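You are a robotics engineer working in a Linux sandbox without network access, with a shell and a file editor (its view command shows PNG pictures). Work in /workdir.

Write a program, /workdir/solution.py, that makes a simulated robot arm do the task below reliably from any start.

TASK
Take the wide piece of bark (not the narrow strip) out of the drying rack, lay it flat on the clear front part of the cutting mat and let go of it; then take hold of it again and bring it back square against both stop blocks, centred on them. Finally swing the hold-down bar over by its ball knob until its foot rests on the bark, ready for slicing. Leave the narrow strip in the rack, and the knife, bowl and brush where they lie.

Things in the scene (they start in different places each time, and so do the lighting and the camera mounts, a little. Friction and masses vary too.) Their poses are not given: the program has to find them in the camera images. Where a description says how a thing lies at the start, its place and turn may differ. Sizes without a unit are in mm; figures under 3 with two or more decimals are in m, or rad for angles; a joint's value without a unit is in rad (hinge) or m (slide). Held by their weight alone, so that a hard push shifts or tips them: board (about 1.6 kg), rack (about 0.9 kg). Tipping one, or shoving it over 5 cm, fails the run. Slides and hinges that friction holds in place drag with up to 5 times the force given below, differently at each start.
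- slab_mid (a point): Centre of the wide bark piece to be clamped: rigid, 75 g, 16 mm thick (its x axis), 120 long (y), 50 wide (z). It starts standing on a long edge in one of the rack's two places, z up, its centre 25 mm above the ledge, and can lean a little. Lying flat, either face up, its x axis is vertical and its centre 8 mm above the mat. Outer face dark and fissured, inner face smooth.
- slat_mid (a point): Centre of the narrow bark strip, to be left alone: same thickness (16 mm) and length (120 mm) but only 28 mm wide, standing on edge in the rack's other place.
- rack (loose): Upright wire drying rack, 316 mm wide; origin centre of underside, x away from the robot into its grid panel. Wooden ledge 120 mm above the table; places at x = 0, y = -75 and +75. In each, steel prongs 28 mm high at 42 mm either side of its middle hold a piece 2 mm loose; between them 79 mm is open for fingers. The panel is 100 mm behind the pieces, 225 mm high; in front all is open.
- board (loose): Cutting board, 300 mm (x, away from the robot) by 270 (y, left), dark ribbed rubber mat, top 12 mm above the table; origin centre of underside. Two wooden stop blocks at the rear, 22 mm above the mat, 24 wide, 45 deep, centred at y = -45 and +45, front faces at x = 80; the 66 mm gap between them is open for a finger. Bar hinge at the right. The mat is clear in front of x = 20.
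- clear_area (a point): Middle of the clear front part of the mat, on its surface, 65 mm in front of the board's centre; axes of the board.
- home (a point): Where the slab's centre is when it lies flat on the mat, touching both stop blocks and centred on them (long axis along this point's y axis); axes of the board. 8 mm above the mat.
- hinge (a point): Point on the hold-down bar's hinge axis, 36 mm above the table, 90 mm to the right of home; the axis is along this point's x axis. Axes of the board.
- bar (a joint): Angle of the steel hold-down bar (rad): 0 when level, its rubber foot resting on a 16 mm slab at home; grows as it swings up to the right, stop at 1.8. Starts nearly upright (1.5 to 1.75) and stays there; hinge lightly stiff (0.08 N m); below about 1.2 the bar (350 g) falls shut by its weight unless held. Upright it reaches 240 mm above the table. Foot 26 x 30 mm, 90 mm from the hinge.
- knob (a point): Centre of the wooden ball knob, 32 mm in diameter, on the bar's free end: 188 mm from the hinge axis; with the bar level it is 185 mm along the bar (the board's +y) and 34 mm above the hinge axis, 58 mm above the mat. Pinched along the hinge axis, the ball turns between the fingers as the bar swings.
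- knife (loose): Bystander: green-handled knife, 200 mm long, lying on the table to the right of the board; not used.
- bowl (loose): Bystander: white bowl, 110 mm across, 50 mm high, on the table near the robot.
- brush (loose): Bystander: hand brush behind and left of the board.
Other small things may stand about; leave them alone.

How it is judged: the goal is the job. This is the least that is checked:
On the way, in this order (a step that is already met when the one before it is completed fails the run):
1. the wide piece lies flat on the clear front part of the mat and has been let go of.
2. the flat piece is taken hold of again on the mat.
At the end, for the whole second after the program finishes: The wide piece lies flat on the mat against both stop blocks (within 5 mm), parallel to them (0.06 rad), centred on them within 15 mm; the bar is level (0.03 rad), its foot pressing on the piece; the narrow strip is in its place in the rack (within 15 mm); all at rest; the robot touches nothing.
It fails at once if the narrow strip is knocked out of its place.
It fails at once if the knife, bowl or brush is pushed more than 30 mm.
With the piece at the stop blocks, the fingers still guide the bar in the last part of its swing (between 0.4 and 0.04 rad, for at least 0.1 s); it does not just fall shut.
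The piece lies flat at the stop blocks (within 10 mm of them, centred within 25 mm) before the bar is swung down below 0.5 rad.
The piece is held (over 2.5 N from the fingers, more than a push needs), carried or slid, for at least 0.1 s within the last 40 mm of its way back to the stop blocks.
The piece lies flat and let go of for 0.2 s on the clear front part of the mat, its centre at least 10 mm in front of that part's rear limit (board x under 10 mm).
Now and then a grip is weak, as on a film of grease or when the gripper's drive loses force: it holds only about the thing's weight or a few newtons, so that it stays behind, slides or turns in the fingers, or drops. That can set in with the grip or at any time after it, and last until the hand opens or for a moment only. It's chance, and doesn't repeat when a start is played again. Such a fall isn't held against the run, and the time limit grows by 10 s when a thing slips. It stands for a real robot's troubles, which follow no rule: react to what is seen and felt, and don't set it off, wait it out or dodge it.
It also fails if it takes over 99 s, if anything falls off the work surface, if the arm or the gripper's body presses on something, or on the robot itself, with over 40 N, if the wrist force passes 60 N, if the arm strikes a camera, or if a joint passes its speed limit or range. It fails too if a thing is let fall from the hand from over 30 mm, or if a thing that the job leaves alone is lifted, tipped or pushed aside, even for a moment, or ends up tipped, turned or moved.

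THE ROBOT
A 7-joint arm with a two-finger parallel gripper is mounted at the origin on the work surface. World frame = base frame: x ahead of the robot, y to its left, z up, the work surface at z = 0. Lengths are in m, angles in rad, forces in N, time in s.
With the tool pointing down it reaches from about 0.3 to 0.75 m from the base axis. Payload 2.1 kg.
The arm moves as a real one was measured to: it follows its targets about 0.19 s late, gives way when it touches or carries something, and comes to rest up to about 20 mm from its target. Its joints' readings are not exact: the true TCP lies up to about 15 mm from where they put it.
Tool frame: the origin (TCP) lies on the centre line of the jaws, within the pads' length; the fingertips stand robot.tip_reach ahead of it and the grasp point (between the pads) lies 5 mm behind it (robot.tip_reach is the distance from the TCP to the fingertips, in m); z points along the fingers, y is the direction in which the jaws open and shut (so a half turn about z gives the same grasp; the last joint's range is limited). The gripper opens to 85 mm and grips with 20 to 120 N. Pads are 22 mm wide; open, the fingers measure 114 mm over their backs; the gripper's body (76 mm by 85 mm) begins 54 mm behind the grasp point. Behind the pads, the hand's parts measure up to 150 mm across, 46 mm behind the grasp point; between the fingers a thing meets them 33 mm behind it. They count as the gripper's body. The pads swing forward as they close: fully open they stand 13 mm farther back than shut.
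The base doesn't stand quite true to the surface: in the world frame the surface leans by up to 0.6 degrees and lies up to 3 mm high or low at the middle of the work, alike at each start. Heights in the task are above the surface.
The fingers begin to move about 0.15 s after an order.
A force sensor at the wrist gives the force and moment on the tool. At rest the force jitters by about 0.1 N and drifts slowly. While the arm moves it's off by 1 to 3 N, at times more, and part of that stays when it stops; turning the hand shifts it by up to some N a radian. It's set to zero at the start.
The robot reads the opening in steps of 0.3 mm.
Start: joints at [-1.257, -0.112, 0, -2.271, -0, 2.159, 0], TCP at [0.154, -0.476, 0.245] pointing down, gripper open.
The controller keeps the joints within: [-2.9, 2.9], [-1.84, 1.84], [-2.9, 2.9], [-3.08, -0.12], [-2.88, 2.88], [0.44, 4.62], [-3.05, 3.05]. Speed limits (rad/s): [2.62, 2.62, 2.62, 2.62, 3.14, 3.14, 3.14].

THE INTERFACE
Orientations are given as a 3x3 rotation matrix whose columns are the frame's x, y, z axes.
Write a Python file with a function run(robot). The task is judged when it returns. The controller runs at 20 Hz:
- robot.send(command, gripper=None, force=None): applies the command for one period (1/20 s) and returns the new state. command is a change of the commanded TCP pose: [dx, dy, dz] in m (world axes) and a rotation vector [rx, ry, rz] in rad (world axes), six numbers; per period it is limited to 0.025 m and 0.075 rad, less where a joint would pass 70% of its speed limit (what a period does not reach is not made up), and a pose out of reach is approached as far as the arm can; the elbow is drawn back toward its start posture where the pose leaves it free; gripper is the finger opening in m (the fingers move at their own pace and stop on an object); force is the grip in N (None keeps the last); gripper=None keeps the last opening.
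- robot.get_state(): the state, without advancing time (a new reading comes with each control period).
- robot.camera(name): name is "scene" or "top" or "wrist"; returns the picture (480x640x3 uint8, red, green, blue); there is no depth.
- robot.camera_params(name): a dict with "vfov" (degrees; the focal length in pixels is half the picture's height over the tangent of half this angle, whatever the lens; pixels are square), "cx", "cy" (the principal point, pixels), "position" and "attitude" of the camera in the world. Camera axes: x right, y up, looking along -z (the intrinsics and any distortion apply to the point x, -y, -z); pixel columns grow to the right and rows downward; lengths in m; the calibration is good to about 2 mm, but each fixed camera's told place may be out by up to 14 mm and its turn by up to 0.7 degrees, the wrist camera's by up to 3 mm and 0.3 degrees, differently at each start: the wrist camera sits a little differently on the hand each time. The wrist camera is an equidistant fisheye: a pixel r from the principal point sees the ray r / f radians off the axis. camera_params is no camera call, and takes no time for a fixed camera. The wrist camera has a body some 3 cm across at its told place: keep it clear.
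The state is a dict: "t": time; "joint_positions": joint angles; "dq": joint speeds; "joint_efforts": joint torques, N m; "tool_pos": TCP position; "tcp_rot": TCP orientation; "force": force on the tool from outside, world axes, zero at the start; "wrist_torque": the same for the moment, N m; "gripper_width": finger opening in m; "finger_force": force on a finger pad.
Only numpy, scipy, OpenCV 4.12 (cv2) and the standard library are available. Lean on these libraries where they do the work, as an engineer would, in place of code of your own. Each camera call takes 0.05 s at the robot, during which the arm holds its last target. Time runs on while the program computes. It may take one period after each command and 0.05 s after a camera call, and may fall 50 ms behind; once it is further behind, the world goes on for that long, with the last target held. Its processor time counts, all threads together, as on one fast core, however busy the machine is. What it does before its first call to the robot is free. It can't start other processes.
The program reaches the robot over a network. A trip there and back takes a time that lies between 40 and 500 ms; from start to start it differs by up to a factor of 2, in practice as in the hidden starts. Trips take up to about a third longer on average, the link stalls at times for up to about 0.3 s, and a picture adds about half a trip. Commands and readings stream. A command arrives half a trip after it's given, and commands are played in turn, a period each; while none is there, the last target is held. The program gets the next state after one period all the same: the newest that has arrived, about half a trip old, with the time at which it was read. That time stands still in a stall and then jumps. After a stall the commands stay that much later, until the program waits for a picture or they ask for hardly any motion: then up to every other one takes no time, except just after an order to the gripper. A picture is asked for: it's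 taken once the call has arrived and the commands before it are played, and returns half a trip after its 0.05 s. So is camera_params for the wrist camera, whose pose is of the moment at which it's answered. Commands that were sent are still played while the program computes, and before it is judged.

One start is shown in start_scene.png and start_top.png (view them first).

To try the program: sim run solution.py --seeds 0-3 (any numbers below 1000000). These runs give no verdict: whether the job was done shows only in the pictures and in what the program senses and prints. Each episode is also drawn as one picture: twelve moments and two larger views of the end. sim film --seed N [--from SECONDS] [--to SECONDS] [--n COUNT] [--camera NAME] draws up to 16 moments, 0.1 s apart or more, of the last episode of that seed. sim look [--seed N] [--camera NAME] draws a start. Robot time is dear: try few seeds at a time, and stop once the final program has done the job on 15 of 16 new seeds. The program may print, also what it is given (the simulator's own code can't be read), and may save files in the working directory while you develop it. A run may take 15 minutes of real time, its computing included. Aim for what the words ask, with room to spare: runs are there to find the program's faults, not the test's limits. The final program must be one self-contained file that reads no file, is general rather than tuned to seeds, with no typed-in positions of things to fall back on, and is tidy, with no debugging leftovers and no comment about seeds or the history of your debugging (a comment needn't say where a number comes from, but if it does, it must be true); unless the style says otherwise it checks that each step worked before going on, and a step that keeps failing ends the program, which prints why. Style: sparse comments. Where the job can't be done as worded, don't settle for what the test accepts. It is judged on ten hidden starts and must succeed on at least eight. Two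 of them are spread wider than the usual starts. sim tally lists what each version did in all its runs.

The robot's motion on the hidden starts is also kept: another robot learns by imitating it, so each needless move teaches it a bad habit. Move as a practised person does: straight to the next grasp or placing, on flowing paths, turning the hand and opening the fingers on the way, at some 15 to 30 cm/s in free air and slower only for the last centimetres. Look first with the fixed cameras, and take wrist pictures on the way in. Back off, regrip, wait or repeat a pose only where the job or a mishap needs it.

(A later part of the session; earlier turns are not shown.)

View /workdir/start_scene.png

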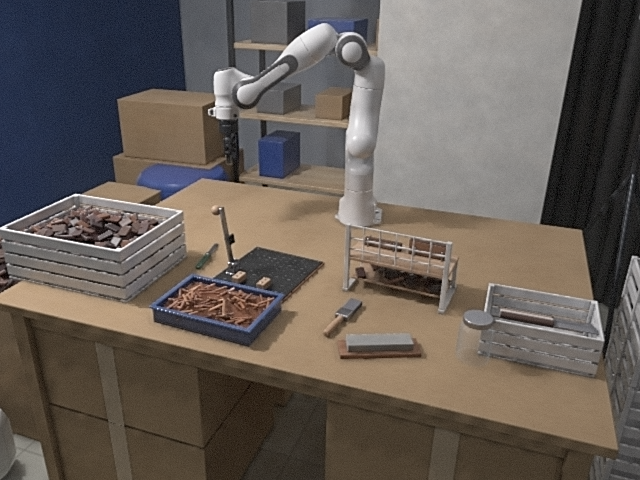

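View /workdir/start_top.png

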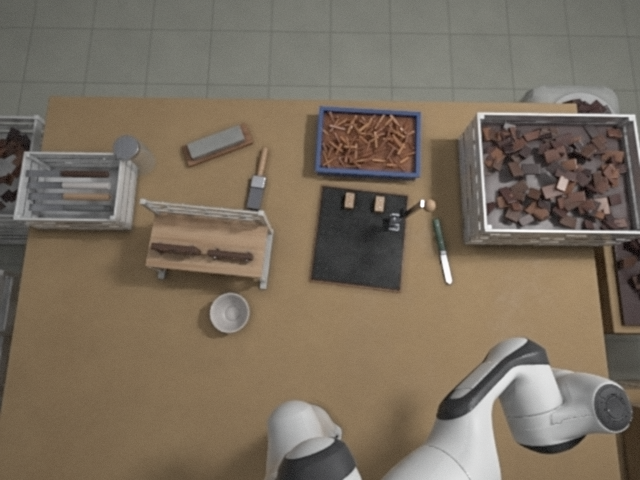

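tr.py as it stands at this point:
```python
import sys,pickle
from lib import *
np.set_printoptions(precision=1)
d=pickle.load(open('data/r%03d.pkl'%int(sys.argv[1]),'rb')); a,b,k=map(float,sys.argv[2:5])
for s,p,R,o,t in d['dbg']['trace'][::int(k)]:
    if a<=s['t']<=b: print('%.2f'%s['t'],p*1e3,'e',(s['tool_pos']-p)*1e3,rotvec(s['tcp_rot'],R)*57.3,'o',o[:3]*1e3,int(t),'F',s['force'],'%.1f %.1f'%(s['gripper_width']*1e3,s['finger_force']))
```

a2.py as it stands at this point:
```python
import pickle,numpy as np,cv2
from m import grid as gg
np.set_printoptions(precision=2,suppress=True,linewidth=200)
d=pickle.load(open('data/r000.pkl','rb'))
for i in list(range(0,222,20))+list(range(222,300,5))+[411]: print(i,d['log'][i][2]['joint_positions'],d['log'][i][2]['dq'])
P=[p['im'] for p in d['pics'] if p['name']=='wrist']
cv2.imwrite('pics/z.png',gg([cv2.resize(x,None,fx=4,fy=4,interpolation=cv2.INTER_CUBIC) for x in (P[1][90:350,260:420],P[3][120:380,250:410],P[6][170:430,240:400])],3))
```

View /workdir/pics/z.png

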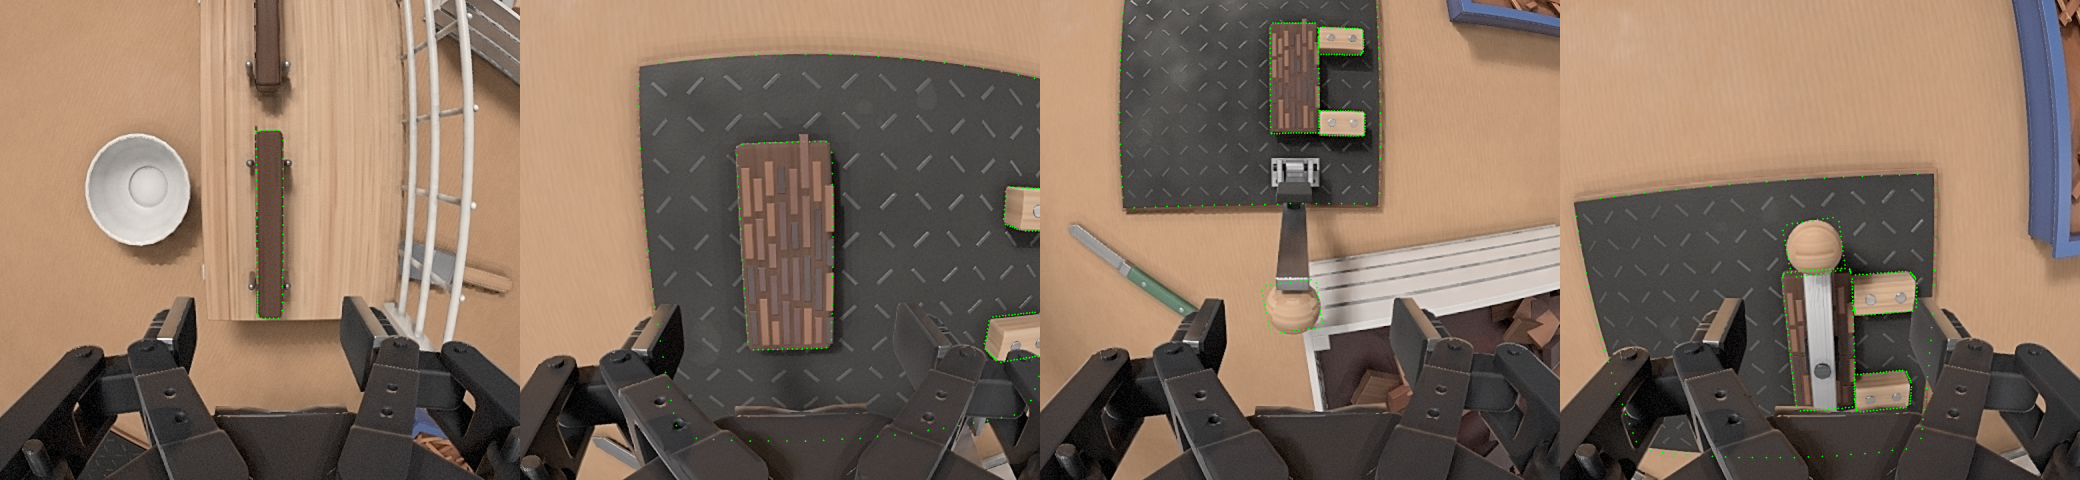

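```bash
cd /workdir; python3 tr.py 2 4.4 6.6 3; echo; python3 tr.py 2 9.5 17 3; echo;  python3 tr.py 2 19.3 26 2
```

View /workdir/pics/film_43_0.png

```text
4.64 [494.4 253.8 253.1] e [ 2.4 -3.5  6.9] [ 0.2  0.4 -0.6] o [-5.  -4.5 -2.2] 1 F [-0.5 -0.  -0.1] 60.0 0.0
4.79 [492.6 258.8 233.2] e [ 4.  -8.1 26.2] [ 0.2  0.5 -0.7] o [-4.4 -5.  -2.2] 1 F [-0.9 -0.2  0. ] 56.9 0.0
4.94 [490.7 264.1 210.1] e [  4.9 -11.1  43. ] [ 0.   0.7 -0.7] o [-4.3 -5.  -2.3] 1 F [0.1 0.1 1.4] 56.1 0.0
5.08 [489.6 267.2 186.6] e [ 4.7 -9.1 50.1] [-0.1  0.7 -0.5] o [-4.2 -4.9 -2.6] 1 F [-0.6 -0.1 -0.5] 56.1 0.0
5.25 [489.5 267.5 166.1] e [ 1.9 -3.  44.1] [-0.1  0.8 -0.2] o [-4.1 -4.7 -2.8] 1 F [-0.8 -1.5  0.4] 56.1 0.0
5.39 [489.5 267.5 158.9] e [ 0.5 -0.  29.2] [-0.1  0.8 -0.1] o [-4.1 -4.6 -2.4] 1 F [-1.3  1.1 -0.8] 56.1 0.0
5.55 [489.5 267.5 158.9] e [-0.4  0.4  7.2] [-0.1  0.9 -0.1] o [-4.2 -4.4 -2.7] 1 F [-0.8  0.6  0.4] 56.1 0.0
5.67 [489.5 267.5 158.9] e [-0.7  0.3 -2.4] [-0.   1.1 -0.1] o [-4.4 -4.3 -4.1] 1 F [-0.2  0.1 -0.3] 56.1 0.0
5.84 [489.5 267.5 158.9] e [ 0.3  1.1 -5. ] [ 0.   0.8 -0. ] o [-4.3 -4.  -6.3] 1 F [-0.4 -0.1 -0.5] 56.1 0.0
6.00 [489.5 267.5 158.9] e [ 1.1  2.7 -5. ] [-0.   0.5  0.1] o [-3.8 -3.1 -7.3] 1 F [-0.3  0.4 -0. ] 40.2 0.0
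6.13 [489.5 267.5 158.9] e [ 1.9  2.9 -3.9] [-0.1  0.2  0.2] o [-3.4 -2.6 -7.6] 0 F [-1.7 -0.1 -0.1] 20.1 0.4
6.30 [492.  270.  158.6] e [ 0.1 -0.2 -1.4] [-0.3 -0.1  0.2] o [-1.1 -0.2 -9.4] 1 F [-2.8 -0.6 -1.4] 15.3 41.4
6.45 [492.  270.  169.5] e [  0.1  -0.4 -11.7] [-0.4 -0.2  0.1] o [-1.1 -0.5 -9. ] 1 F [-2.5 -0.2 -1.4] 15.3 41.5
6.59 [492.  270.  195.7] e [  0.1  -0.5 -37.2] [-0.4 -0.2 -0.1] o [-1.1 -0.6 -8.9] 1 F [-3.  -0.5 -2.1] 15.6 31.1

9.59 [ 434.3 -238.4   72.6] e [-7.9  3.8 57.6] [0.5 0.3 0.9] o [-2.3 -2.1 -5. ] 1 F [ 3.7 -1.2 -2. ] 15.6 29.7
9.74 [ 434.3 -238.4   62. ] e [-7.3  5.7 33.1] [0.3 1.1 0.9] o [-3.1 -1.4 -4.6] 1 F [ 1.7 -0.8 -3.7] 15.6 29.7
9.90 [ 434.3 -238.4   57. ] e [-7.8  5.1 15.8] [0.3 1.3 0.8] o [-4.8 -0.2 -4.9] 1 F [ 0.8 -0.4 -3.6] 15.6 29.7
10.05 [ 434.3 -238.4   52.5] e [-7.7  4.1  9.1] [0.3 1.1 0.6] o [-7.   0.9 -5.6] 1 F [ 1.4 -0.2 -3.2] 15.6 29.7
10.20 [ 434.3 -238.4   48. ] e [-6.8  3.   8.5] [0.3 0.9 0.5] o [-8.8  1.6 -6.5] 1 F [ 1.4 -0.6 -2.9] 15.6 29.7
10.35 [ 434.3 -238.4   43.5] e [-4.8  1.5 10.5] [0.2 0.6 0.3] o [-9.4  1.6 -6.9] 1 F [ 1.6 -1.4 -2.7] 15.6 29.8
10.48 [ 434.3 -238.4   39. ] e [-2.8  0.3 12.7] [0.2 0.4 0.3] o [-9.4  1.3 -6.7] 1 F [ 2.  -0.9 -2.4] 15.6 29.8
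10.64 [ 434.3 -238.4   34.5] e [-1.3 -0.3 13.9] [0.2 0.2 0.2] o [-9.2  1.1 -6.6] 1 F [ 1.1 -2.2 -0.8] 15.6 29.8
10.79 [ 433.6 -239.    47.9] e [-0.8  0.1 -0.5] [0.3 0.2 0.1] o [-10.7   0.5   0.7] 0 F [-0.4 -1.   3.4] 15.6 30.7
10.94 [ 436.7 -239.5   48.4] e [-4.2  0.7 -1.5] [0.3 0.3 0. ] o [-10.7   0.5   0.7] 0 F [-0.3 -1.   3.8] 15.6 31.3
11.10 [ 440.8 -240.1   49.1] e [-6.5  1.3 -2.6] [ 0.3  0.1 -0. ] o [-10.7   0.5   0.7] 0 F [ 1.3 -1.6 -2.3] 24.6 0.2
11.24 [ 443.9 -240.6   49.6] e [-5.1  2.1 -3. ] [ 0.1 -0.3 -0.1] o [-10.7   0.5   0.7] 0 F [ 1.7 -0.7 -2.2] 39.3 0.1
11.38 [ 444.7 -240.7   49.8] e [-1.6  2.1 -3.3] [-0.  -0.6 -0.1] o [-10.7   0.5   0.7] 0 F [ 1.5 -1.4 -2. ] 53.3 0.1
11.55 [ 444.7 -240.7   51.5] e [ 3.6  1.2 -5.6] [-0.1 -1.  -0.1] o [-9.3  0.9 -0.5] 1 F [ 1.8 -0.8 -1.7] 72.3 0.0
11.69 [ 444.7 -240.7   55.6] e [  6.    0.4 -10.2] [ 0.2  1.5 -0. ] o [-7.1  1.  -1.9] 1 F [ 1.5 -1.2 -1.5] 82.6 0.0
11.84 [ 444.7 -240.7   64.4] e [  7.2  -0.3 -18.2] [ 1.1  8.  -0. ] o [-5.4  0.7 -2.6] 1 F [ 1.7 -1.3 -1.8] 82.0 0.0
12.00 [ 444.1 -241.5   76.9] e [ 10.7  -1.8 -29.1] [ 2.2 15.6 -0.1] o [-4.   0.1 -2.7] 1 F [ 2.3 -1.5 -2.8] 85.1 0.0
12.13 [ 442.9 -243.    86.9] e [ 19.   -4.3 -37. ] [ 2.7 20.2 -0.2] o [-2.9 -0.4 -3.1] 1 F [ 2.9 -1.2 -3. ] 85.1 0.0
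12.30 [ 442.1 -244.1   92.5] e [ 25.1  -7.4 -31.5] [ 2.5 18.7 -0.4] o [-1.9 -0.9 -3.4] 1 F [ 2.5 -0.7 -2.2] 85.1 0.0
12.43 [ 441.7 -244.6   95. ] e [ 24.8  -8.8 -20.1] [ 2.1 13.9 -0.5] o [-0.9 -1.4 -3.7] 1 F [ 2.2 -0.7  0. ] 85.1 0.0
12.59 [ 441.7 -244.6   95. ] e [18.1 -8.4 -6.7] [ 1.3  6.3 -0.6] o [ 0.3 -2.  -3.7] 1 F [ 2.  -0.7  0.1] 85.1 0.0
12.73 [ 441.7 -244.6   95. ] e [ 8.9 -5.2 -1.3] [ 0.7  2.5 -0.6] o [ 1.8 -3.  -3.5] 1 F [ 1.6 -1.7  0.3] 85.1 0.0
13.18 [ 442.5 -242.7   88.6] e [ 0.3 -0.1  6.2] [ 0.3  1.2 -0.8] o [ 1.8 -1.8 -3.5] 1 F [ 2.9 -1.2 -0.2] 85.1 0.0
13.32 [ 444.6 -238.1   69.6] e [-2.3 -4.5 24.6] [ 0.3  1.2 -1.6] o [ 2.  -1.3 -3.7] 1 F [ 3.3 -1.9  0. ] 84.5 0.0
13.48 [ 445.3 -236.6   46.6] e [-5.4 -2.2 42.4] [ 0.3  1.1 -1.4] o [ 1.1 -0.4 -3.8] 1 F [ 1.9 -1.   0.4] 75.9 0.0
13.60 [ 445.3 -236.6   31. ] e [-5.3  2.3 49.6] [ 0.2  0.9 -0.7] o [ 0.3  0.9 -3.7] 1 F [ 2.5 -0.9 -0.1] 75.9 0.0
13.78 [ 445.3 -236.6   27.8] e [-5.3  5.9 29.8] [-0.1  0.6 -0.1] o [-0.3  2.  -3.8] 1 F [ 2.5 -1.1  1. ] 75.9 0.0
13.93 [ 445.3 -236.6   27.8] e [-8.2  4.   7.7] [-0.1  0.8 -0.1] o [-1.7  2.6 -3.7] 1 F [ 1.8 -1.6 -0.7] 75.9 0.0
14.09 [ 445.3 -236.6   27.8] e [-10.9   2.6  -3. ] [-0.1  1.  -0.2] o [-5.3  3.3 -5.2] 1 F [ 2.  -1.  -0.5] 75.9 0.0
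14.23 [ 445.3 -236.6   27.8] e [-9.8  1.7 -3. ] [-0.1  0.9 -0.3] o [-7.8  3.4 -6.9] 1 F [ 2.2 -1.  -0.1] 75.9 0.0
14.38 [ 445.3 -236.6   27.8] e [-6.4  0.7 -1.1] [-0.3  0.5 -0.2] o [-8.   3.2 -6.6] 1 F [ 2.6 -1.6  0. ] 75.9 0.0
14.53 [ 445.3 -236.6   27.8] e [-2.5 -0.1  1. ] [-0.4  0.2 -0.1] o [-8.4  3.2 -5.9] 1 F [ 2.7 -1.   0.2] 75.9 0.0
14.68 [ 445.3 -236.6   27.8] e [-0.7 -0.2  1.9] [-0.4  0.  -0. ] o [-8.3  3.2 -5.3] 1 F [ 2.6 -1.  -0.4] 75.9 0.0
14.82 [ 445.3 -236.6   27.8] e [-0.6 -0.1  1.9] [-0.4  0.  -0.1] o [-8.3  3.2 -5. ] 1 F [ 2.5 -1.1 -0.4] 64.4 0.0
14.99 [ 445.3 -236.6   27.8] e [ 0.1 -0.6  2.6] [-0.4 -0.1 -0.1] o [-8.3  3.2 -5. ] 0 F [ 3.2 -1.2 -0.7] 49.1 32.5
15.13 [ 449.6 -238.4   33.3] e [-4.4  1.2 -3.2] [-0.4 -0.1  0. ] o [-8.2  2.6 -2.7] 1 F [ 2.4 -1.   0.9] 49.1 32.8
15.28 [ 465.8 -244.9   34.3] e [-20.5   7.7  -4.1] [-0.4 -0.1  0.3] o [-8.3  2.6 -2.8] 1 F [ 2.4 -1.1 -1.2] 49.1 32.5
15.44 [ 488.2 -254.2   34.5] e [-37.9  15.1  -2. ] [-0.5 -0.4  0.6] o [-8.1  2.4 -2.9] 1 F [ 2.1 -1.  -0.8] 49.1 32.5
15.57 [ 510.9 -262.9   34.5] e [-49.3  20.2   1.1] [-0.5 -0.6  0.9] o [-8.2  2.6 -2.5] 1 F [ 1.6 -1.7 -0.6] 49.1 32.5
15.71 [ 533.2 -268.7   34.5] e [-53.7  20.3   3.9] [-0.5 -0.7  1.1] o [-8.1  2.9 -1.8] 1 F [ 3.1 -1.   0.2] 49.1 32.5
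15.88 [ 546.2 -270.5   34.5] e [-41.3  13.8   4.7] [-0.3 -0.7  1.4] o [-8.1  3.5 -1. ] 1 F [ 3.  -1.  -1.1] 49.1 32.6
16.00 [ 552.3 -271.3   34.5] e [-28.1   9.1   3.6] [-0.2 -0.7  1.4] o [-8.1  4.1 -0.5] 1 F [ 2.6 -1.2  0.1] 49.1 32.6
16.18 [ 554.9 -271.7   34.5] e [-10.4   4.6   0.1] [ 0.1 -0.6  1.4] o [-8.3  4.8 -0.5] 1 F [ 2.9 -1.2 -0.7] 49.1 32.6
16.32 [ 557.1 -272.    34.5] e [-4.4  2.8 -2.4] [ 0.2 -0.4  1.2] o [-7.6  5.3 -1.4] 1 F [ 0.2 -0.3  4.3] 49.1 33.2
16.48 [ 554.6 -270.1   30. ] e [ 0.2 -0.   2.6] [ 0.5 -0.   0.7] o [-7.7  7.  -3.2] 0 F [0.  0.5 1.9] 49.1 32.9
16.64 [ 554.6 -270.1   30. ] e [ 0.5 -0.1  3. ] [0.6 0.3 0.4] o [-7.7  7.  -3.2] 0 F [-0.3  0.8  0.8] 49.1 32.7
16.79 [ 554.6 -270.1   30. ] e [ 0.6 -0.2  2.8] [0.6 0.3 0.1] o [-7.7  7.  -3.2] 0 F [0.4 1.3 1.6] 49.1 32.8
16.93 [ 554.6 -270.1   31.7] e [ 1.8 -0.7  0.9] [0.6 0.3 0.1] o [-7.6  6.9 -2.8] 1 F [ 2.9 -1.3 -0. ] 66.7 0.0

19.53 [ 538.3 -407.6  290.7] e [ 1.5 -2.9 -2.8] [-0.3  0.2 -0.6] o [-5.2  1.4 -3.6] 1 F [ 2.7 -1.  -0. ] 68.1 0.0
19.66 [ 536.1 -412.5  284.2] e [4.  2.  4.2] [-0.3  0.2 -0.6] o [-4.8  0.6 -4.4] 1 F [ 2.7 -0.6  0.1] 68.1 0.0
19.73 [ 532.3 -420.6  273.5] e [ 7.8 10.1 14.8] [-0.3  0.2 -0.5] o [-4.5  0.  -4.9] 1 F [ 2.7 -0.9  0.3] 68.1 0.0
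19.83 [ 528.4 -429.   261.5] e [11.5 18.5 25.7] [-0.3  0.3 -0.2] o [-4.2 -0.2 -5.1] 1 F [ 2.5 -0.9  0.1] 68.1 0.0
19.95 [ 525.4 -435.7  248.3] e [12.4 22.8 34.3] [-0.1  0.6 -0.1] o [-4.  -0.1 -5.3] 1 F [ 2.9 -1.   0.8] 68.1 0.0
20.03 [ 523.6 -439.4  233.8] e [10.4 21.1 42.8] [ 0.1  0.9 -0.2] o [-4.   0.1 -5.2] 1 F [ 2.8 -0.7  0.3] 68.1 0.0
20.13 [ 523.5 -439.8  219.9] e [ 5.3 11.3 46.6] [ 0.3  1.  -0.4] o [-4.2 -0.1 -5. ] 1 F [ 3.5 -2.1  0.4] 68.1 0.0
20.26 [ 523.5 -439.8  211.4] e [-0.5 -0.5 38.2] [ 0.4  1.  -0.5] o [-4.5 -0.7 -4.8] 1 F [ 2.7 -2.   0.9] 68.1 0.0
20.34 [ 523.5 -439.8  208.2] e [-2.3 -5.  28.6] [ 0.5  0.9 -0.4] o [-4.9 -1.5 -4.2] 1 F [ 2.3 -2.4 -0. ] 68.1 0.0
20.45 [ 523.5 -439.8  208.2] e [-1.7 -5.4 12.2] [ 0.5  0.9 -0.2] o [-5.1 -2.3 -4.3] 1 F [ 2.  -0.7 -0.5] 68.1 0.0
20.56 [ 523.5 -439.8  208.2] e [ 0.1 -3.1 -0.2] [ 0.6  0.9 -0. ] o [-5.1 -2.8 -5.4] 1 F [ 2.9 -0.9 -1.1] 68.1 0.0
20.64 [ 523.5 -439.8  208.2] e [ 1.  -1.7 -5.2] [0.6 0.9 0.1] o [-4.7 -2.9 -7.5] 1 F [ 3.  -1.5 -1. ] 68.1 0.0
20.73 [ 523.5 -439.8  208.2] e [ 1.6 -0.8 -6.8] [0.6 0.8 0.2] o [-4.3 -2.9 -9.2] 1 F [ 2.3 -0.6 -0.5] 68.1 0.0
20.86 [ 523.5 -439.8  208.2] e [ 2.5 -1.1 -6.6] [0.5 0.7 0.2] o [ -3.7  -3.  -10.3] 1 F [ 2.7 -1.3  0.1] 65.6 0.0
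20.93 [ 523.5 -439.8  208.2] e [ 2.9 -1.4 -6.3] [0.4 0.6 0.2] o [ -3.2  -3.2 -10.8] 1 F [ 2.5 -1.2 -0.4] 55.0 0.0
21.03 [ 523.5 -439.8  208.2] e [ 3.3 -1.8 -5.5] [0.3 0.5 0.2] o [ -2.7  -3.5 -11.1] 1 F [ 2.5 -0.9 -0.2] 39.9 0.0
21.16 [ 523.5 -439.8  208.2] e [ 2.8 -1.8 -4.5] [0.3 0.4 0.2] o [ -2.7  -3.5 -11.1] 0 F [ 3.  -1.1 -1.2] 30.1 29.8
21.23 [ 526.9 -437.7  205.4] e [-0.6 -3.8 -1.7] [0.3 0.4 0.2] o [  0.   -5.4 -15.3] 0 F [ 3.2 -0.9 -1.2] 30.1 29.8
21.32 [ 528.3 -429.5  208.7] e [ -2.  -12.1  -5. ] [0.3 0.4 0.2] o [  0.   -5.4 -15.3] 0 F [ 3.  -0.9 -1.7] 30.1 29.8
21.45 [ 530.7 -414.7  213.6] e [ -4.2 -26.5  -9.6] [0.3 0.3 0.2] o [  0.   -5.4 -15.3] 0 F [ 1.9 -1.6 -3.9] 30.1 29.9
21.53 [ 533.4 -398.2  217.6] e [ -6.3 -40.5 -12.5] [0.3 0.3 0.4] o [ -0.   -5.5 -15. ] 0 F [-0.4 -1.4 -3.8] 30.1 30.0
21.66 [ 536.1 -381.5  220. ] e [ -6.5 -47.8 -11.5] [0.5 0.1 0.7] o [  0.2  -5.7 -14.7] 0 F [-0.2 -1.6 -5. ] 30.1 29.9
21.76 [ 538.9 -364.6  221. ] e [ -5.9 -51.9  -8.5] [0.7 0.1 0.8] o [  0.5  -5.9 -14.2] 0 F [ 0.  -1.6 -4.1] 30.1 30.0
21.86 [ 541.6 -347.7  220.4] e [ -4.5 -53.   -4. ] [ 0.7 -0.   0.9] o [  0.7  -6.2 -13.6] 0 F [ 0.2 -2.7 -2.2] 30.1 30.4
21.94 [ 544.4 -331.   218.4] e [ -3.9 -55.3   0.6] [ 0.6 -0.   1. ] o [  0.8  -6.3 -13.2] 0 F [ 1.6 -1.3 -6. ] 30.1 30.2
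22.04 [ 547.1 -314.5  214.9] e [ -3.2 -53.9   5.7] [ 0.6 -0.   1. ] o [  0.8  -6.4 -12.3] 0 F [ 0.2 -2.4 -5.4] 30.1 30.2
22.15 [ 549.7 -298.4  209.9] e [ -3.2 -51.1  10.7] [0.5 0.  0.9] o [  1.   -6.4 -11.5] 0 F [ 0.6 -2.5 -6.4] 30.1 30.4
22.15 [ 552.3 -282.9  203.5] e [ -5.8 -66.7  17.1] [0.5 0.  0.9] o [  1.1  -6.4 -11.1] 0 F [ 0.6 -2.5 -6.4] 30.1 30.4
22.35 [ 554.8 -268.   195.7] e [ -4.2 -48.5  20. ] [0.3 0.  0.8] o [  1.1  -6.4 -11.1] 0 F [-0.2 -0.8 -3.1] 30.1 30.9
22.45 [ 557.2 -253.8  186.7] e [ -5.  -50.2  25.7] [0.2 0.  0.8] o [  1.4  -6.2 -10.5] 0 F [ 1.6 -1.9 -6.6] 30.1 30.6
22.56 [ 559.4 -240.5  176.5] e [ -6.5 -57.6  34. ] [ 0.1 -0.1  0.8] o [ 1.5 -5.9 -9.5] 0 F [ 1.6 -4.  -3.8] 30.1 30.8
22.64 [ 561.5 -228.2  165.1] e [ -8.  -65.   43.5] [ 0.  -0.3  0.7] o [ 1.5 -5.7 -9. ] 0 F [ 0.3 -5.2 -4.4] 30.1 30.8
22.75 [ 563.5 -217.   152.6] e [ -8.4 -64.3  50.9] [-0.  -0.3  0.6] o [ 1.7 -5.4 -8.3] 0 F [-0.2 -3.1 -1.1] 30.1 31.1
22.85 [ 565.3 -206.9  139.2] e [ -8.4 -59.3  56.5] [-0.  -0.2  0.5] o [ 1.9 -5.3 -8. ] 0 F [ 1.7 -4.  -5.2] 30.1 30.8
22.94 [ 567.  -198.1  125. ] e [ -8.1 -53.6  61.8] [-0.1 -0.2  0.5] o [ 2.  -5.  -7.5] 0 F [ 0.  -2.  -1.7] 30.1 30.9
23.06 [ 568.4 -190.5  110.1] e [ -7.6 -44.8  64.8] [-0.3 -0.3  0.4] o [ 2.2 -4.9 -7.3] 0 F [ 2.  -5.4 -3.7] 30.1 30.4
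23.14 [ 569.5 -185.2   96.9] e [ -7.6 -39.9  69.3] [-0.4 -0.5  0.3] o [ 2.3 -4.4 -6.8] 0 F [ 3.1 -4.4 -3. ] 30.1 30.3
23.24 [ 569.9 -182.9   89.4] e [ -6.6 -30.5  64.7] [-0.4 -0.6  0.2] o [ 2.3 -4.1 -6.6] 0 F [ 3.4 -4.5 -1.9] 30.1 30.2
23.36 [ 570.2 -181.1   82. ] e [ -5.2 -19.7  55.8] [-0.3 -0.7  0.2] o [ 2.3 -4.1 -6.6] 0 F [ 4.4 -2.2 -1.1] 30.1 30.2
23.43 [ 570.3 -180.    77.4] e [ -4.5 -14.6  50.6] [-0.3 -0.7  0.2] o [ 2.3 -4.1 -6.6] 0 F [ 4.2 -3.6 -1.5] 30.1 30.0
23.54 [ 570.4 -179.3   74.7] e [-3.3 -6.2 36.1] [-0.3 -0.7  0.2] o [ 2.3 -4.1 -6.6] 0 F [ 5.1 -3.3 -2.4] 30.1 29.9
23.66 [ 570.5 -178.7   72.3] e [-2.5 -0.7 23.7] [-0.2 -0.7  0.2] o [ 2.3 -4.1 -6.6] 0 F [ 4.1 -1.7 -2. ] 30.1 29.9
23.72 [ 570.6 -178.1   69.8] e [-2.3  0.6 20.4] [-0.1 -0.7  0.2] o [ 2.3 -4.1 -6.6] 0 F [ 4.4 -0.8 -0.4] 30.1 29.9
23.86 [ 570.7 -177.5   67.4] e [-1.9  2.7 13.6] [-0.  -0.6 -0. ] o [ 2.3 -4.1 -6.6] 0 F [ 5.5 -0.2 -1. ] 30.1 29.9
23.94 [ 570.8 -176.9   65. ] e [-1.9  2.9 12.9] [ 0.  -0.6 -0.1] o [ 2.3 -4.1 -6.6] 0 F [ 6.1 -0.2 -0.6] 30.1 29.9
24.06 [ 570.9 -176.3   62.6] e [-1.9  2.8 12.9] [ 0.  -0.6 -0.2] o [ 2.3 -4.1 -6.6] 0 F [ 5.1 -0.  -1.1] 30.1 29.9
24.06 [ 570.9 -175.6   60.1] e [-2.   2.2 15.3] [ 0.  -0.6 -0.2] o [ 2.3 -4.1 -6.6] 0 F [ 5.1 -0.  -1.1] 30.1 29.9
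24.06 [ 570.9 -175.6   60.1] e [-2.   2.2 15.3] [ 0.  -0.6 -0.2] o [ 2.3 -4.1 -6.6] 0 F [ 5.1 -0.  -1.1] 30.1 29.9
24.35 [ 571.  -175.3   58.9] e [-1.9  2.9 11.7] [ 0.  -0.6 -0.3] o [ 2.3 -4.1 -6.6] 0 F [ 2.3 -0.8  8.6] 30.1 30.5
24.43 [ 569.1 -172.4   70.6] e [ 0. -0.  0.] [-0.  -0.6 -0.3] o [ 0.7  0.3 -0.9] 0 F [ 1.9 -0.4  6.9] 30.1 30.3
24.50 [ 569.1 -172.4   70.6] e [ 0.  0. -0.] [-0.  -0.6 -0.3] o [ 0.7  0.3 -0.9] 0 F [ 1.5 -0.5  7.6] 30.1 30.4
24.64 [ 569.1 -172.4   70.6] e [-0.  0. -0.] [-0.1 -0.6 -0.2] o [ 0.7  0.3 -0.9] 0 F [ 1.3 -0.2  8.7] 30.1 30.4
24.74 [ 569.1 -172.4   70.6] e [-0.   0.  -0.1] [-0.1 -0.5 -0.2] o [ 0.7  0.3 -0.9] 0 F [ 1.  -0.4  9.5] 30.1 30.5
24.84 [ 569.1 -172.4   70.6] e [-0.1 -0.  -0.2] [-0.2 -0.5 -0.2] o [ 0.7  0.3 -0.9] 0 F [ 3.5 -0.8  0.3] 33.8 0.0
24.96 [ 569.1 -172.4   72.3] e [-2.5 -0.5 -4.2] [-0.1 -0.2 -0.3] o [ 0.2  0.2 -1.2] 1 F [ 2.5 -0.8 -0.2] 50.8 0.0
25.04 [ 569.1 -172.4   77.5] e [ -3.7  -0.9 -10.7] [-0.1 -0.1 -0.4] o [-0.9 -0.1 -2.3] 1 F [ 2.8 -1.5 -0.5] 63.1 0.0
25.15 [ 569.1 -172.4   89.4] e [ -4.   -1.  -23.4] [-0.1 -0.  -0.4] o [-1.8 -0.3 -3.3] 1 F [ 2.8 -1.2 -0.3] 68.1 0.0
25.24 [ 569.1 -172.4  107.4] e [ -4.   -1.  -41.4] [-0.1 -0.  -0.4] o [-2.3 -0.5 -4.1] 1 F [ 2.9 -1.2  0. ] 68.1 0.0
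25.35 [ 569.2 -172.5  127.1] e [ -4.   -0.8 -61.1] [-0.1 -0.  -0.4] o [-2.7 -0.5 -4.7] 1 F [ 2.6 -1.2 -0.2] 68.1 0.0
25.44 [ 569.3 -173.   140.9] e [ -4.   -0.3 -74.6] [-0.1 -0.  -0.4] o [-3.  -0.6 -5.9] 1 F [ 2.6 -1.  -0.8] 68.1 0.0
25.53 [ 569.5 -174.   148.5] e [ -3.4   0.8 -79.4] [-0.1 -0.1 -0.3] o [-3.2 -0.7 -8.1] 1 F [ 2.6 -1.6 -1.3] 68.1 0.0
25.65 [ 570.2 -176.4  147.3] e [ -2.5   3.3 -67. ] [-0.2 -0.1 -0.3] o [-3.2 -0.7 -9.6] 1 F [ 2.4 -1.1 -1.8] 68.1 0.0
25.76 [ 570.6 -178.   144.5] e [ -0.7   4.7 -45. ] [-0.3 -0.1 -0.2] o [ -3.   -0.7 -10.3] 1 F [ 2.5 -0.4  0.5] 68.1 0.0
25.78 [ 570.6 -178.   144.5] e [ -0.1   4.6 -39.7] [-0.4 -0.1 -0.2] o [ -2.9  -0.8 -10.7] 1 F [ 2.7 -0.2 -0.9] 68.1 0.0
25.78 [ 570.6 -178.   144.5] e [ -0.1   4.6 -39.7] [-0.4 -0.1 -0.2] o [ -2.9  -0.8 -10.7] 1 F [ 2.7 -0.2 -0.9] 68.1 0.0
```

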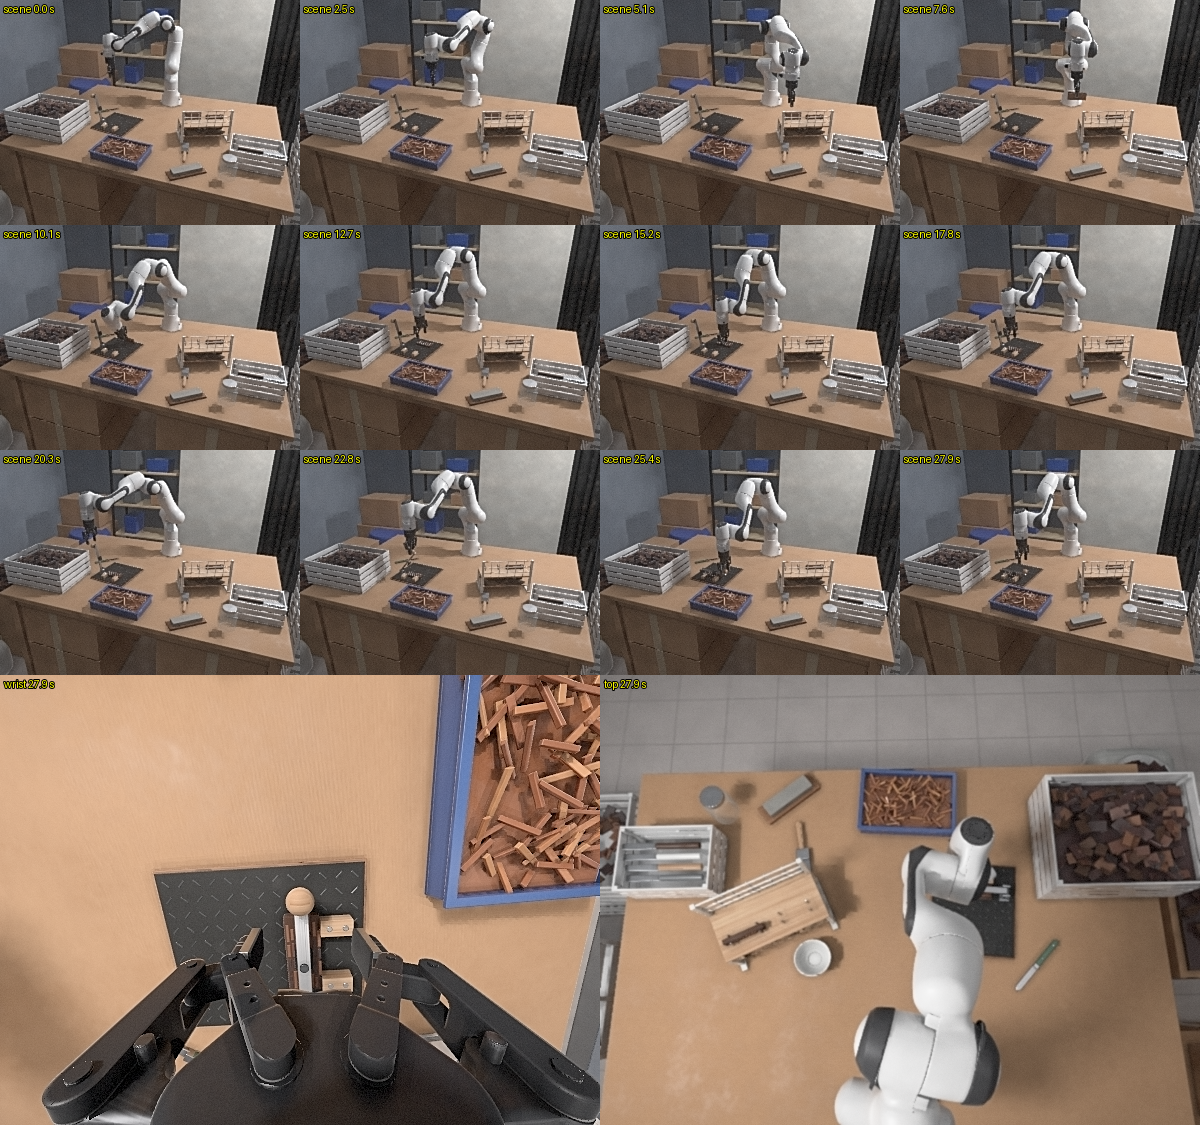

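```bash
cd /workdir; cat > id2.py <<'E'
import sys,pickle
from lib import *
def load(n):
    d=pickle.load(open('data/r%03d.pkl'%n,'rb')); L=d['log'][:222 if n==0 else None]
    T,_=kinematics([-1.257,-.112,0,-2.271,0,2.159,0]); c,R=T.pos,T.rot
    t=np.array([s['t'] for _,_,s in L]);Q=np.array([s['joint_positions'] for _,_,s in L]);DQ=np.array([s['dq'] for _,_,s in L]);F=np.array([s['force'] for _,_,s in L])
    QC=[]
    for i,(u,g,s) in enumerate(L):
        c=c+u[:3];R=turn(*u[3:])@R;q=Q[min(i+7,len(L)-1)].copy()
        for k in range(4):
            T,J=kinematics(q);q+=np.linalg.pinv(J)@np.r_[c-T.pos,rotvec(R,T.rot)]
        QC.append(q)
    br=sorted({0,len(L)}|{p['i'] for p in d['pics'] if p['i']<len(L)}); tp=np.zeros(len(L))
    for a,b in zip(br,br[1:]): tp[a:b]=np.median(t[a:b]-.05*np.arange(b-a))+.05*np.arange(b-a)
    return t,Q,DQ,F,tp,np.array(QC)
if __name__=='__main__':
  im=np.full((1400,1900,3),255,'u1')
  t,Q,DQ,F,tp,QC=load(int(sys.argv[1]))
  for j in range(7):
    y0=100+200*j; cv2.line(im,(0,y0),(1900,y0),(150,150,150))
    for k in (-1,1): cv2.line(im,(0,y0+k*40),(1900,y0+k*40),(220,220,220))
    e=np.interp(t-.33,tp,QC[:,j])-Q[:,j]
    for y,c in ((e*4000,(0,0,255)),(np.clip(DQ[:,j]*150,-95,95),(255,0,0))):
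        cv2.polylines(im,[np.int32(np.c_[t*70,y0-np.clip(y,-100,100)])],False,c,1,16)
  for k in range(28): cv2.putText(im,str(k),(70*k,12),0,.4,(0,0,0))
  cv2.imwrite('pics/z.png',im)
E
python3 id2.py 1
```

View /workdir/pics/z.png

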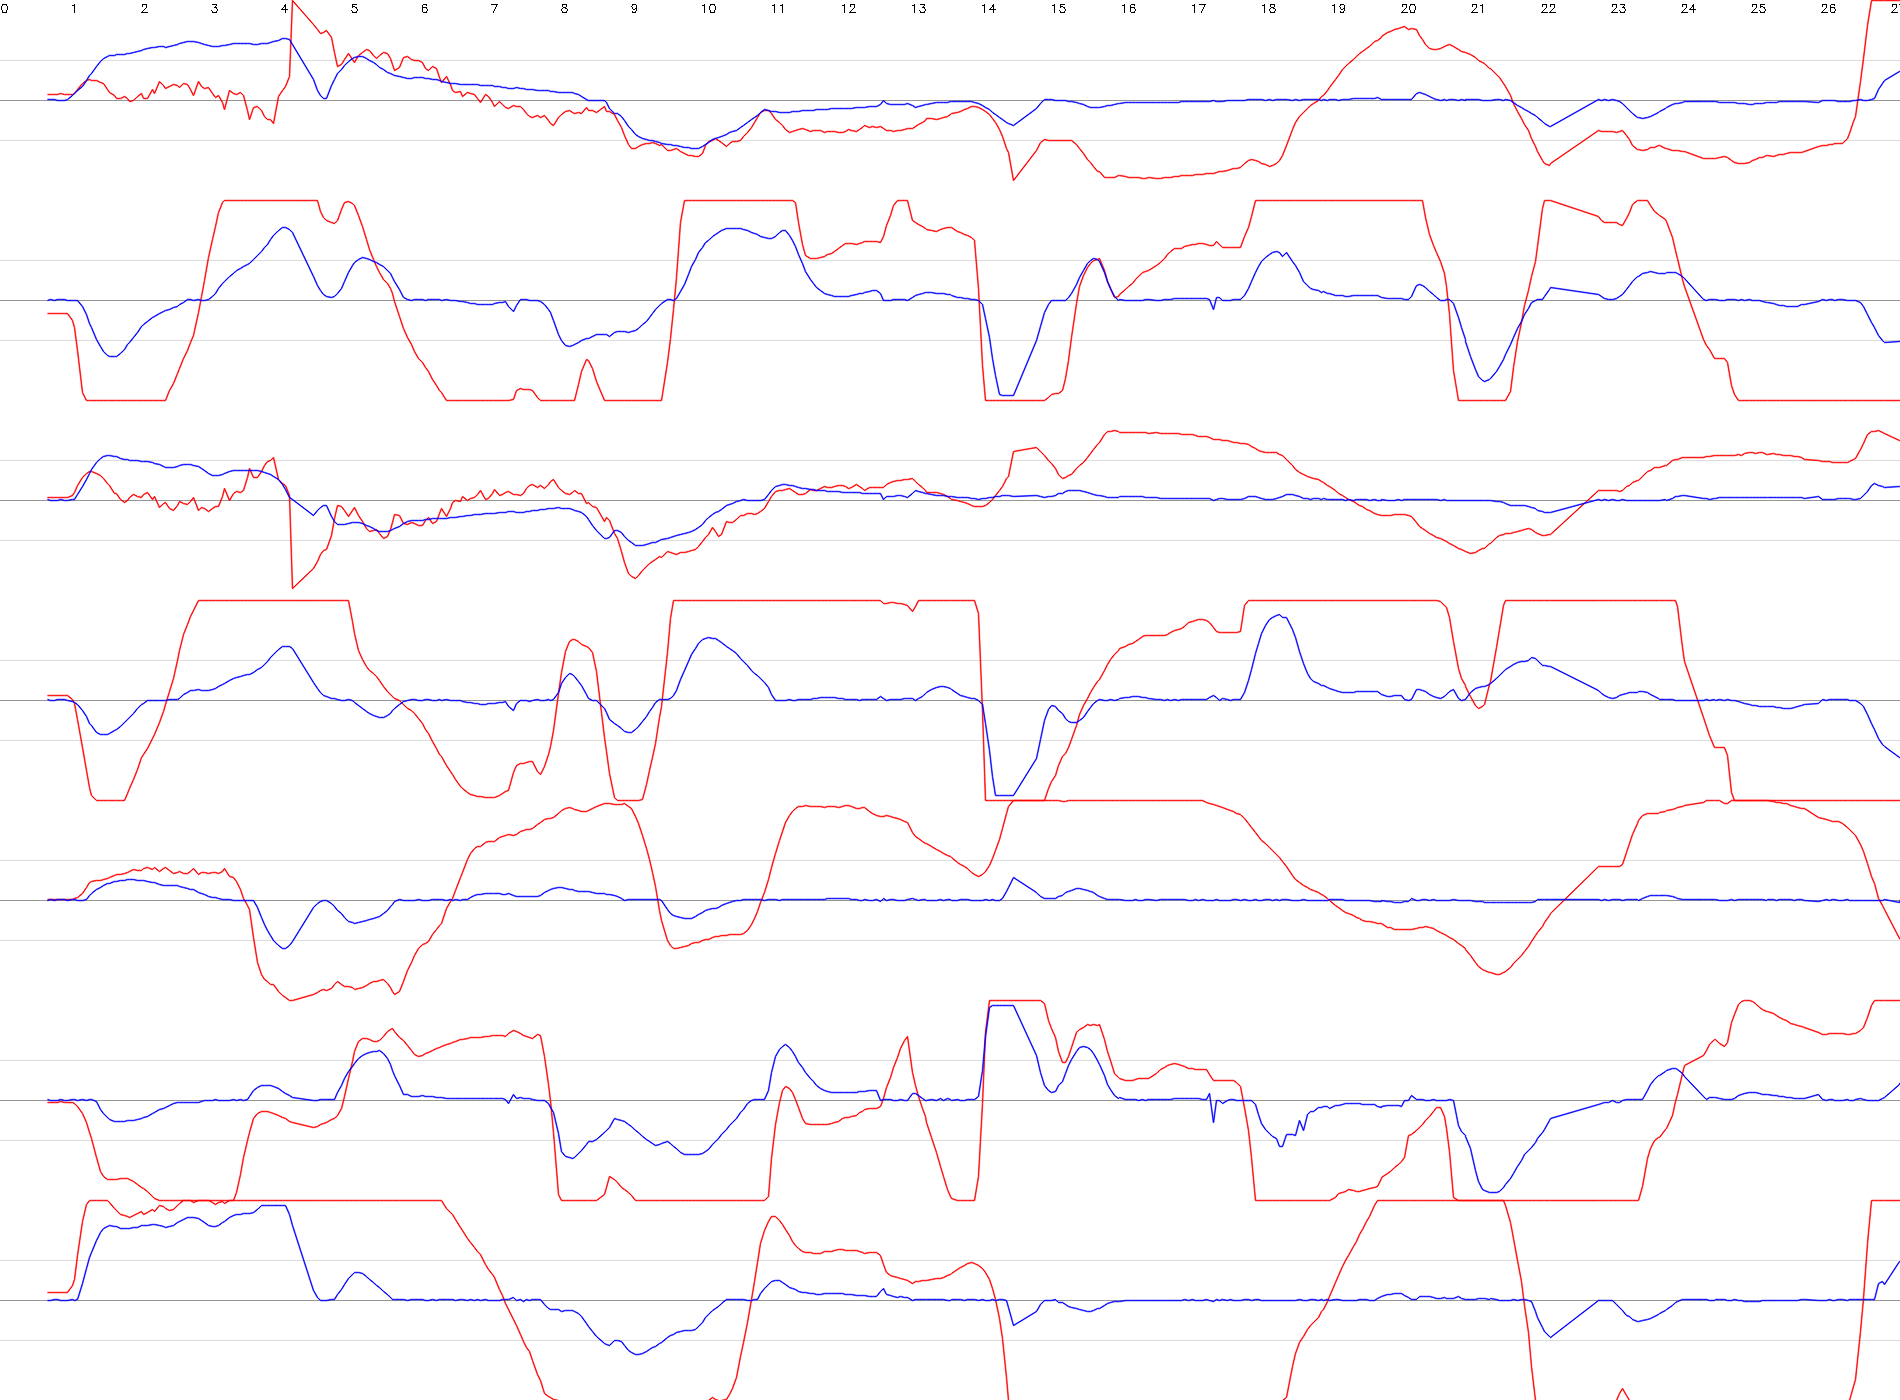

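```bash
cd /workdir; cat > id3.py <<'E'
from id2 import *
np.set_printoptions(precision=4)
runs=[load(int(n)) for n in sys.argv[1:]]
def sim(x,r,j):
    t,Q,DQ,F,tp,QC=r; dl,tau,d,b,m=x; h=.01
    T=np.arange(t[0],t[-1],h); u=(np.interp(T-d,tp,QC[:,j])+b).tolist(); q=Q[0,j]; v=0; out=[]
    for c in u:
        p=m*v/h+(c-q); p=max(abs(p)-dl,0)*(1 if p>0 else -1); v=p/(m/h+tau); q+=v*h; out.append(q)
    return np.interp(t,T,out)
im=np.full((1400,1900,3),255,'u1')
for j in range(7):
  for k,r in enumerate(runs):
    w=(abs(r[3][:,2])<3.5)/(1+abs(r[2][:,j])/.15)
    o=least_squares(lambda x:(sim(x,r,j)-r[1][:,j])*w,[.01,.15,.2,0,.005],x_scale=[.01,.1,.1,.01,.005],loss='soft_l1',f_scale=.002,bounds=([0,.02,0,-.05,0],[.1,.5,.5,.05,.05]))
    print(j+1,k,o.x,np.std(o.fun).round(4))
    if k==len(runs)-1:
      t,Q,DQ=r[:3]; y0=100+200*j; cv2.line(im,(0,y0),(1900,y0),(150,150,150))
      for kk in (-1,1): cv2.line(im,(0,y0+kk*40),(1900,y0+kk*40),(220,220,220))
      for y,c in (((sim(o.x,r,j)-Q[:,j])*4000,(0,0,255)),(DQ[:,j]*150,(255,0,0))):
        cv2.polylines(im,[np.int32(np.c_[t*70,y0-np.clip(y,-100,100)])],False,c,1,16)
cv2.imwrite('pics/z.png',im)
E
python3 id3.py 0 1 2
```

View /workdir/pics/z.png

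```text
1 0 [ 0.0092  0.0739  0.2461 -0.0003  0.0046] 0.0024
1 1 [0.013  0.1888 0.1245 0.0012 0.0219] 0.0048
1 2 [0.0079 0.2073 0.1217 0.0017 0.0183] 0.0049
2 0 [0.0271 0.1442 0.2217 0.0097 0.0155] 0.0084
2 1 [0.0196 0.0533 0.3579 0.0086 0.0065] 0.0078
2 2 [0.0187 0.0956 0.305  0.0088 0.0084] 0.0075
3 0 [ 0.0061  0.1205  0.2114 -0.0012  0.0045] 0.0032
3 1 [ 0.0081  0.2587  0.0549 -0.0016  0.0462] 0.0041
3 2 [0.0064 0.1964 0.1215 0.0002 0.0278] 0.0041
4 0 [ 0.0173  0.3472  0.0542 -0.0168  0.05  ] 0.0052
4 1 [ 0.0277  0.0378  0.3783 -0.0132  0.    ] 0.0093
4 2 [ 0.0171  0.2341  0.2063 -0.0114  0.0003] 0.0069
5 0 [ 0.0242  0.0408  0.2433 -0.0017  0.004 ] 0.0038
5 1 [ 0.0186  0.1551  0.173  -0.006   0.0001] 0.005
5 2 [ 0.0187  0.2122  0.1085 -0.004   0.0173] 0.0046
6 0 [0.0185 0.0784 0.2598 0.0107 0.0002] 0.006
6 1 [0.0234 0.1325 0.2338 0.014  0.    ] 0.0076
6 2 [0.0214 0.1823 0.1728 0.0147 0.0127] 0.0071
7 0 [0.0322 0.1477 0.1777 0.0001 0.0112] 0.0015
7 1 [0.0301 0.101  0.2424 0.0029 0.    ] 0.0068
7 2 [0.0288 0.1687 0.1703 0.002  0.0078] 0.0065
```

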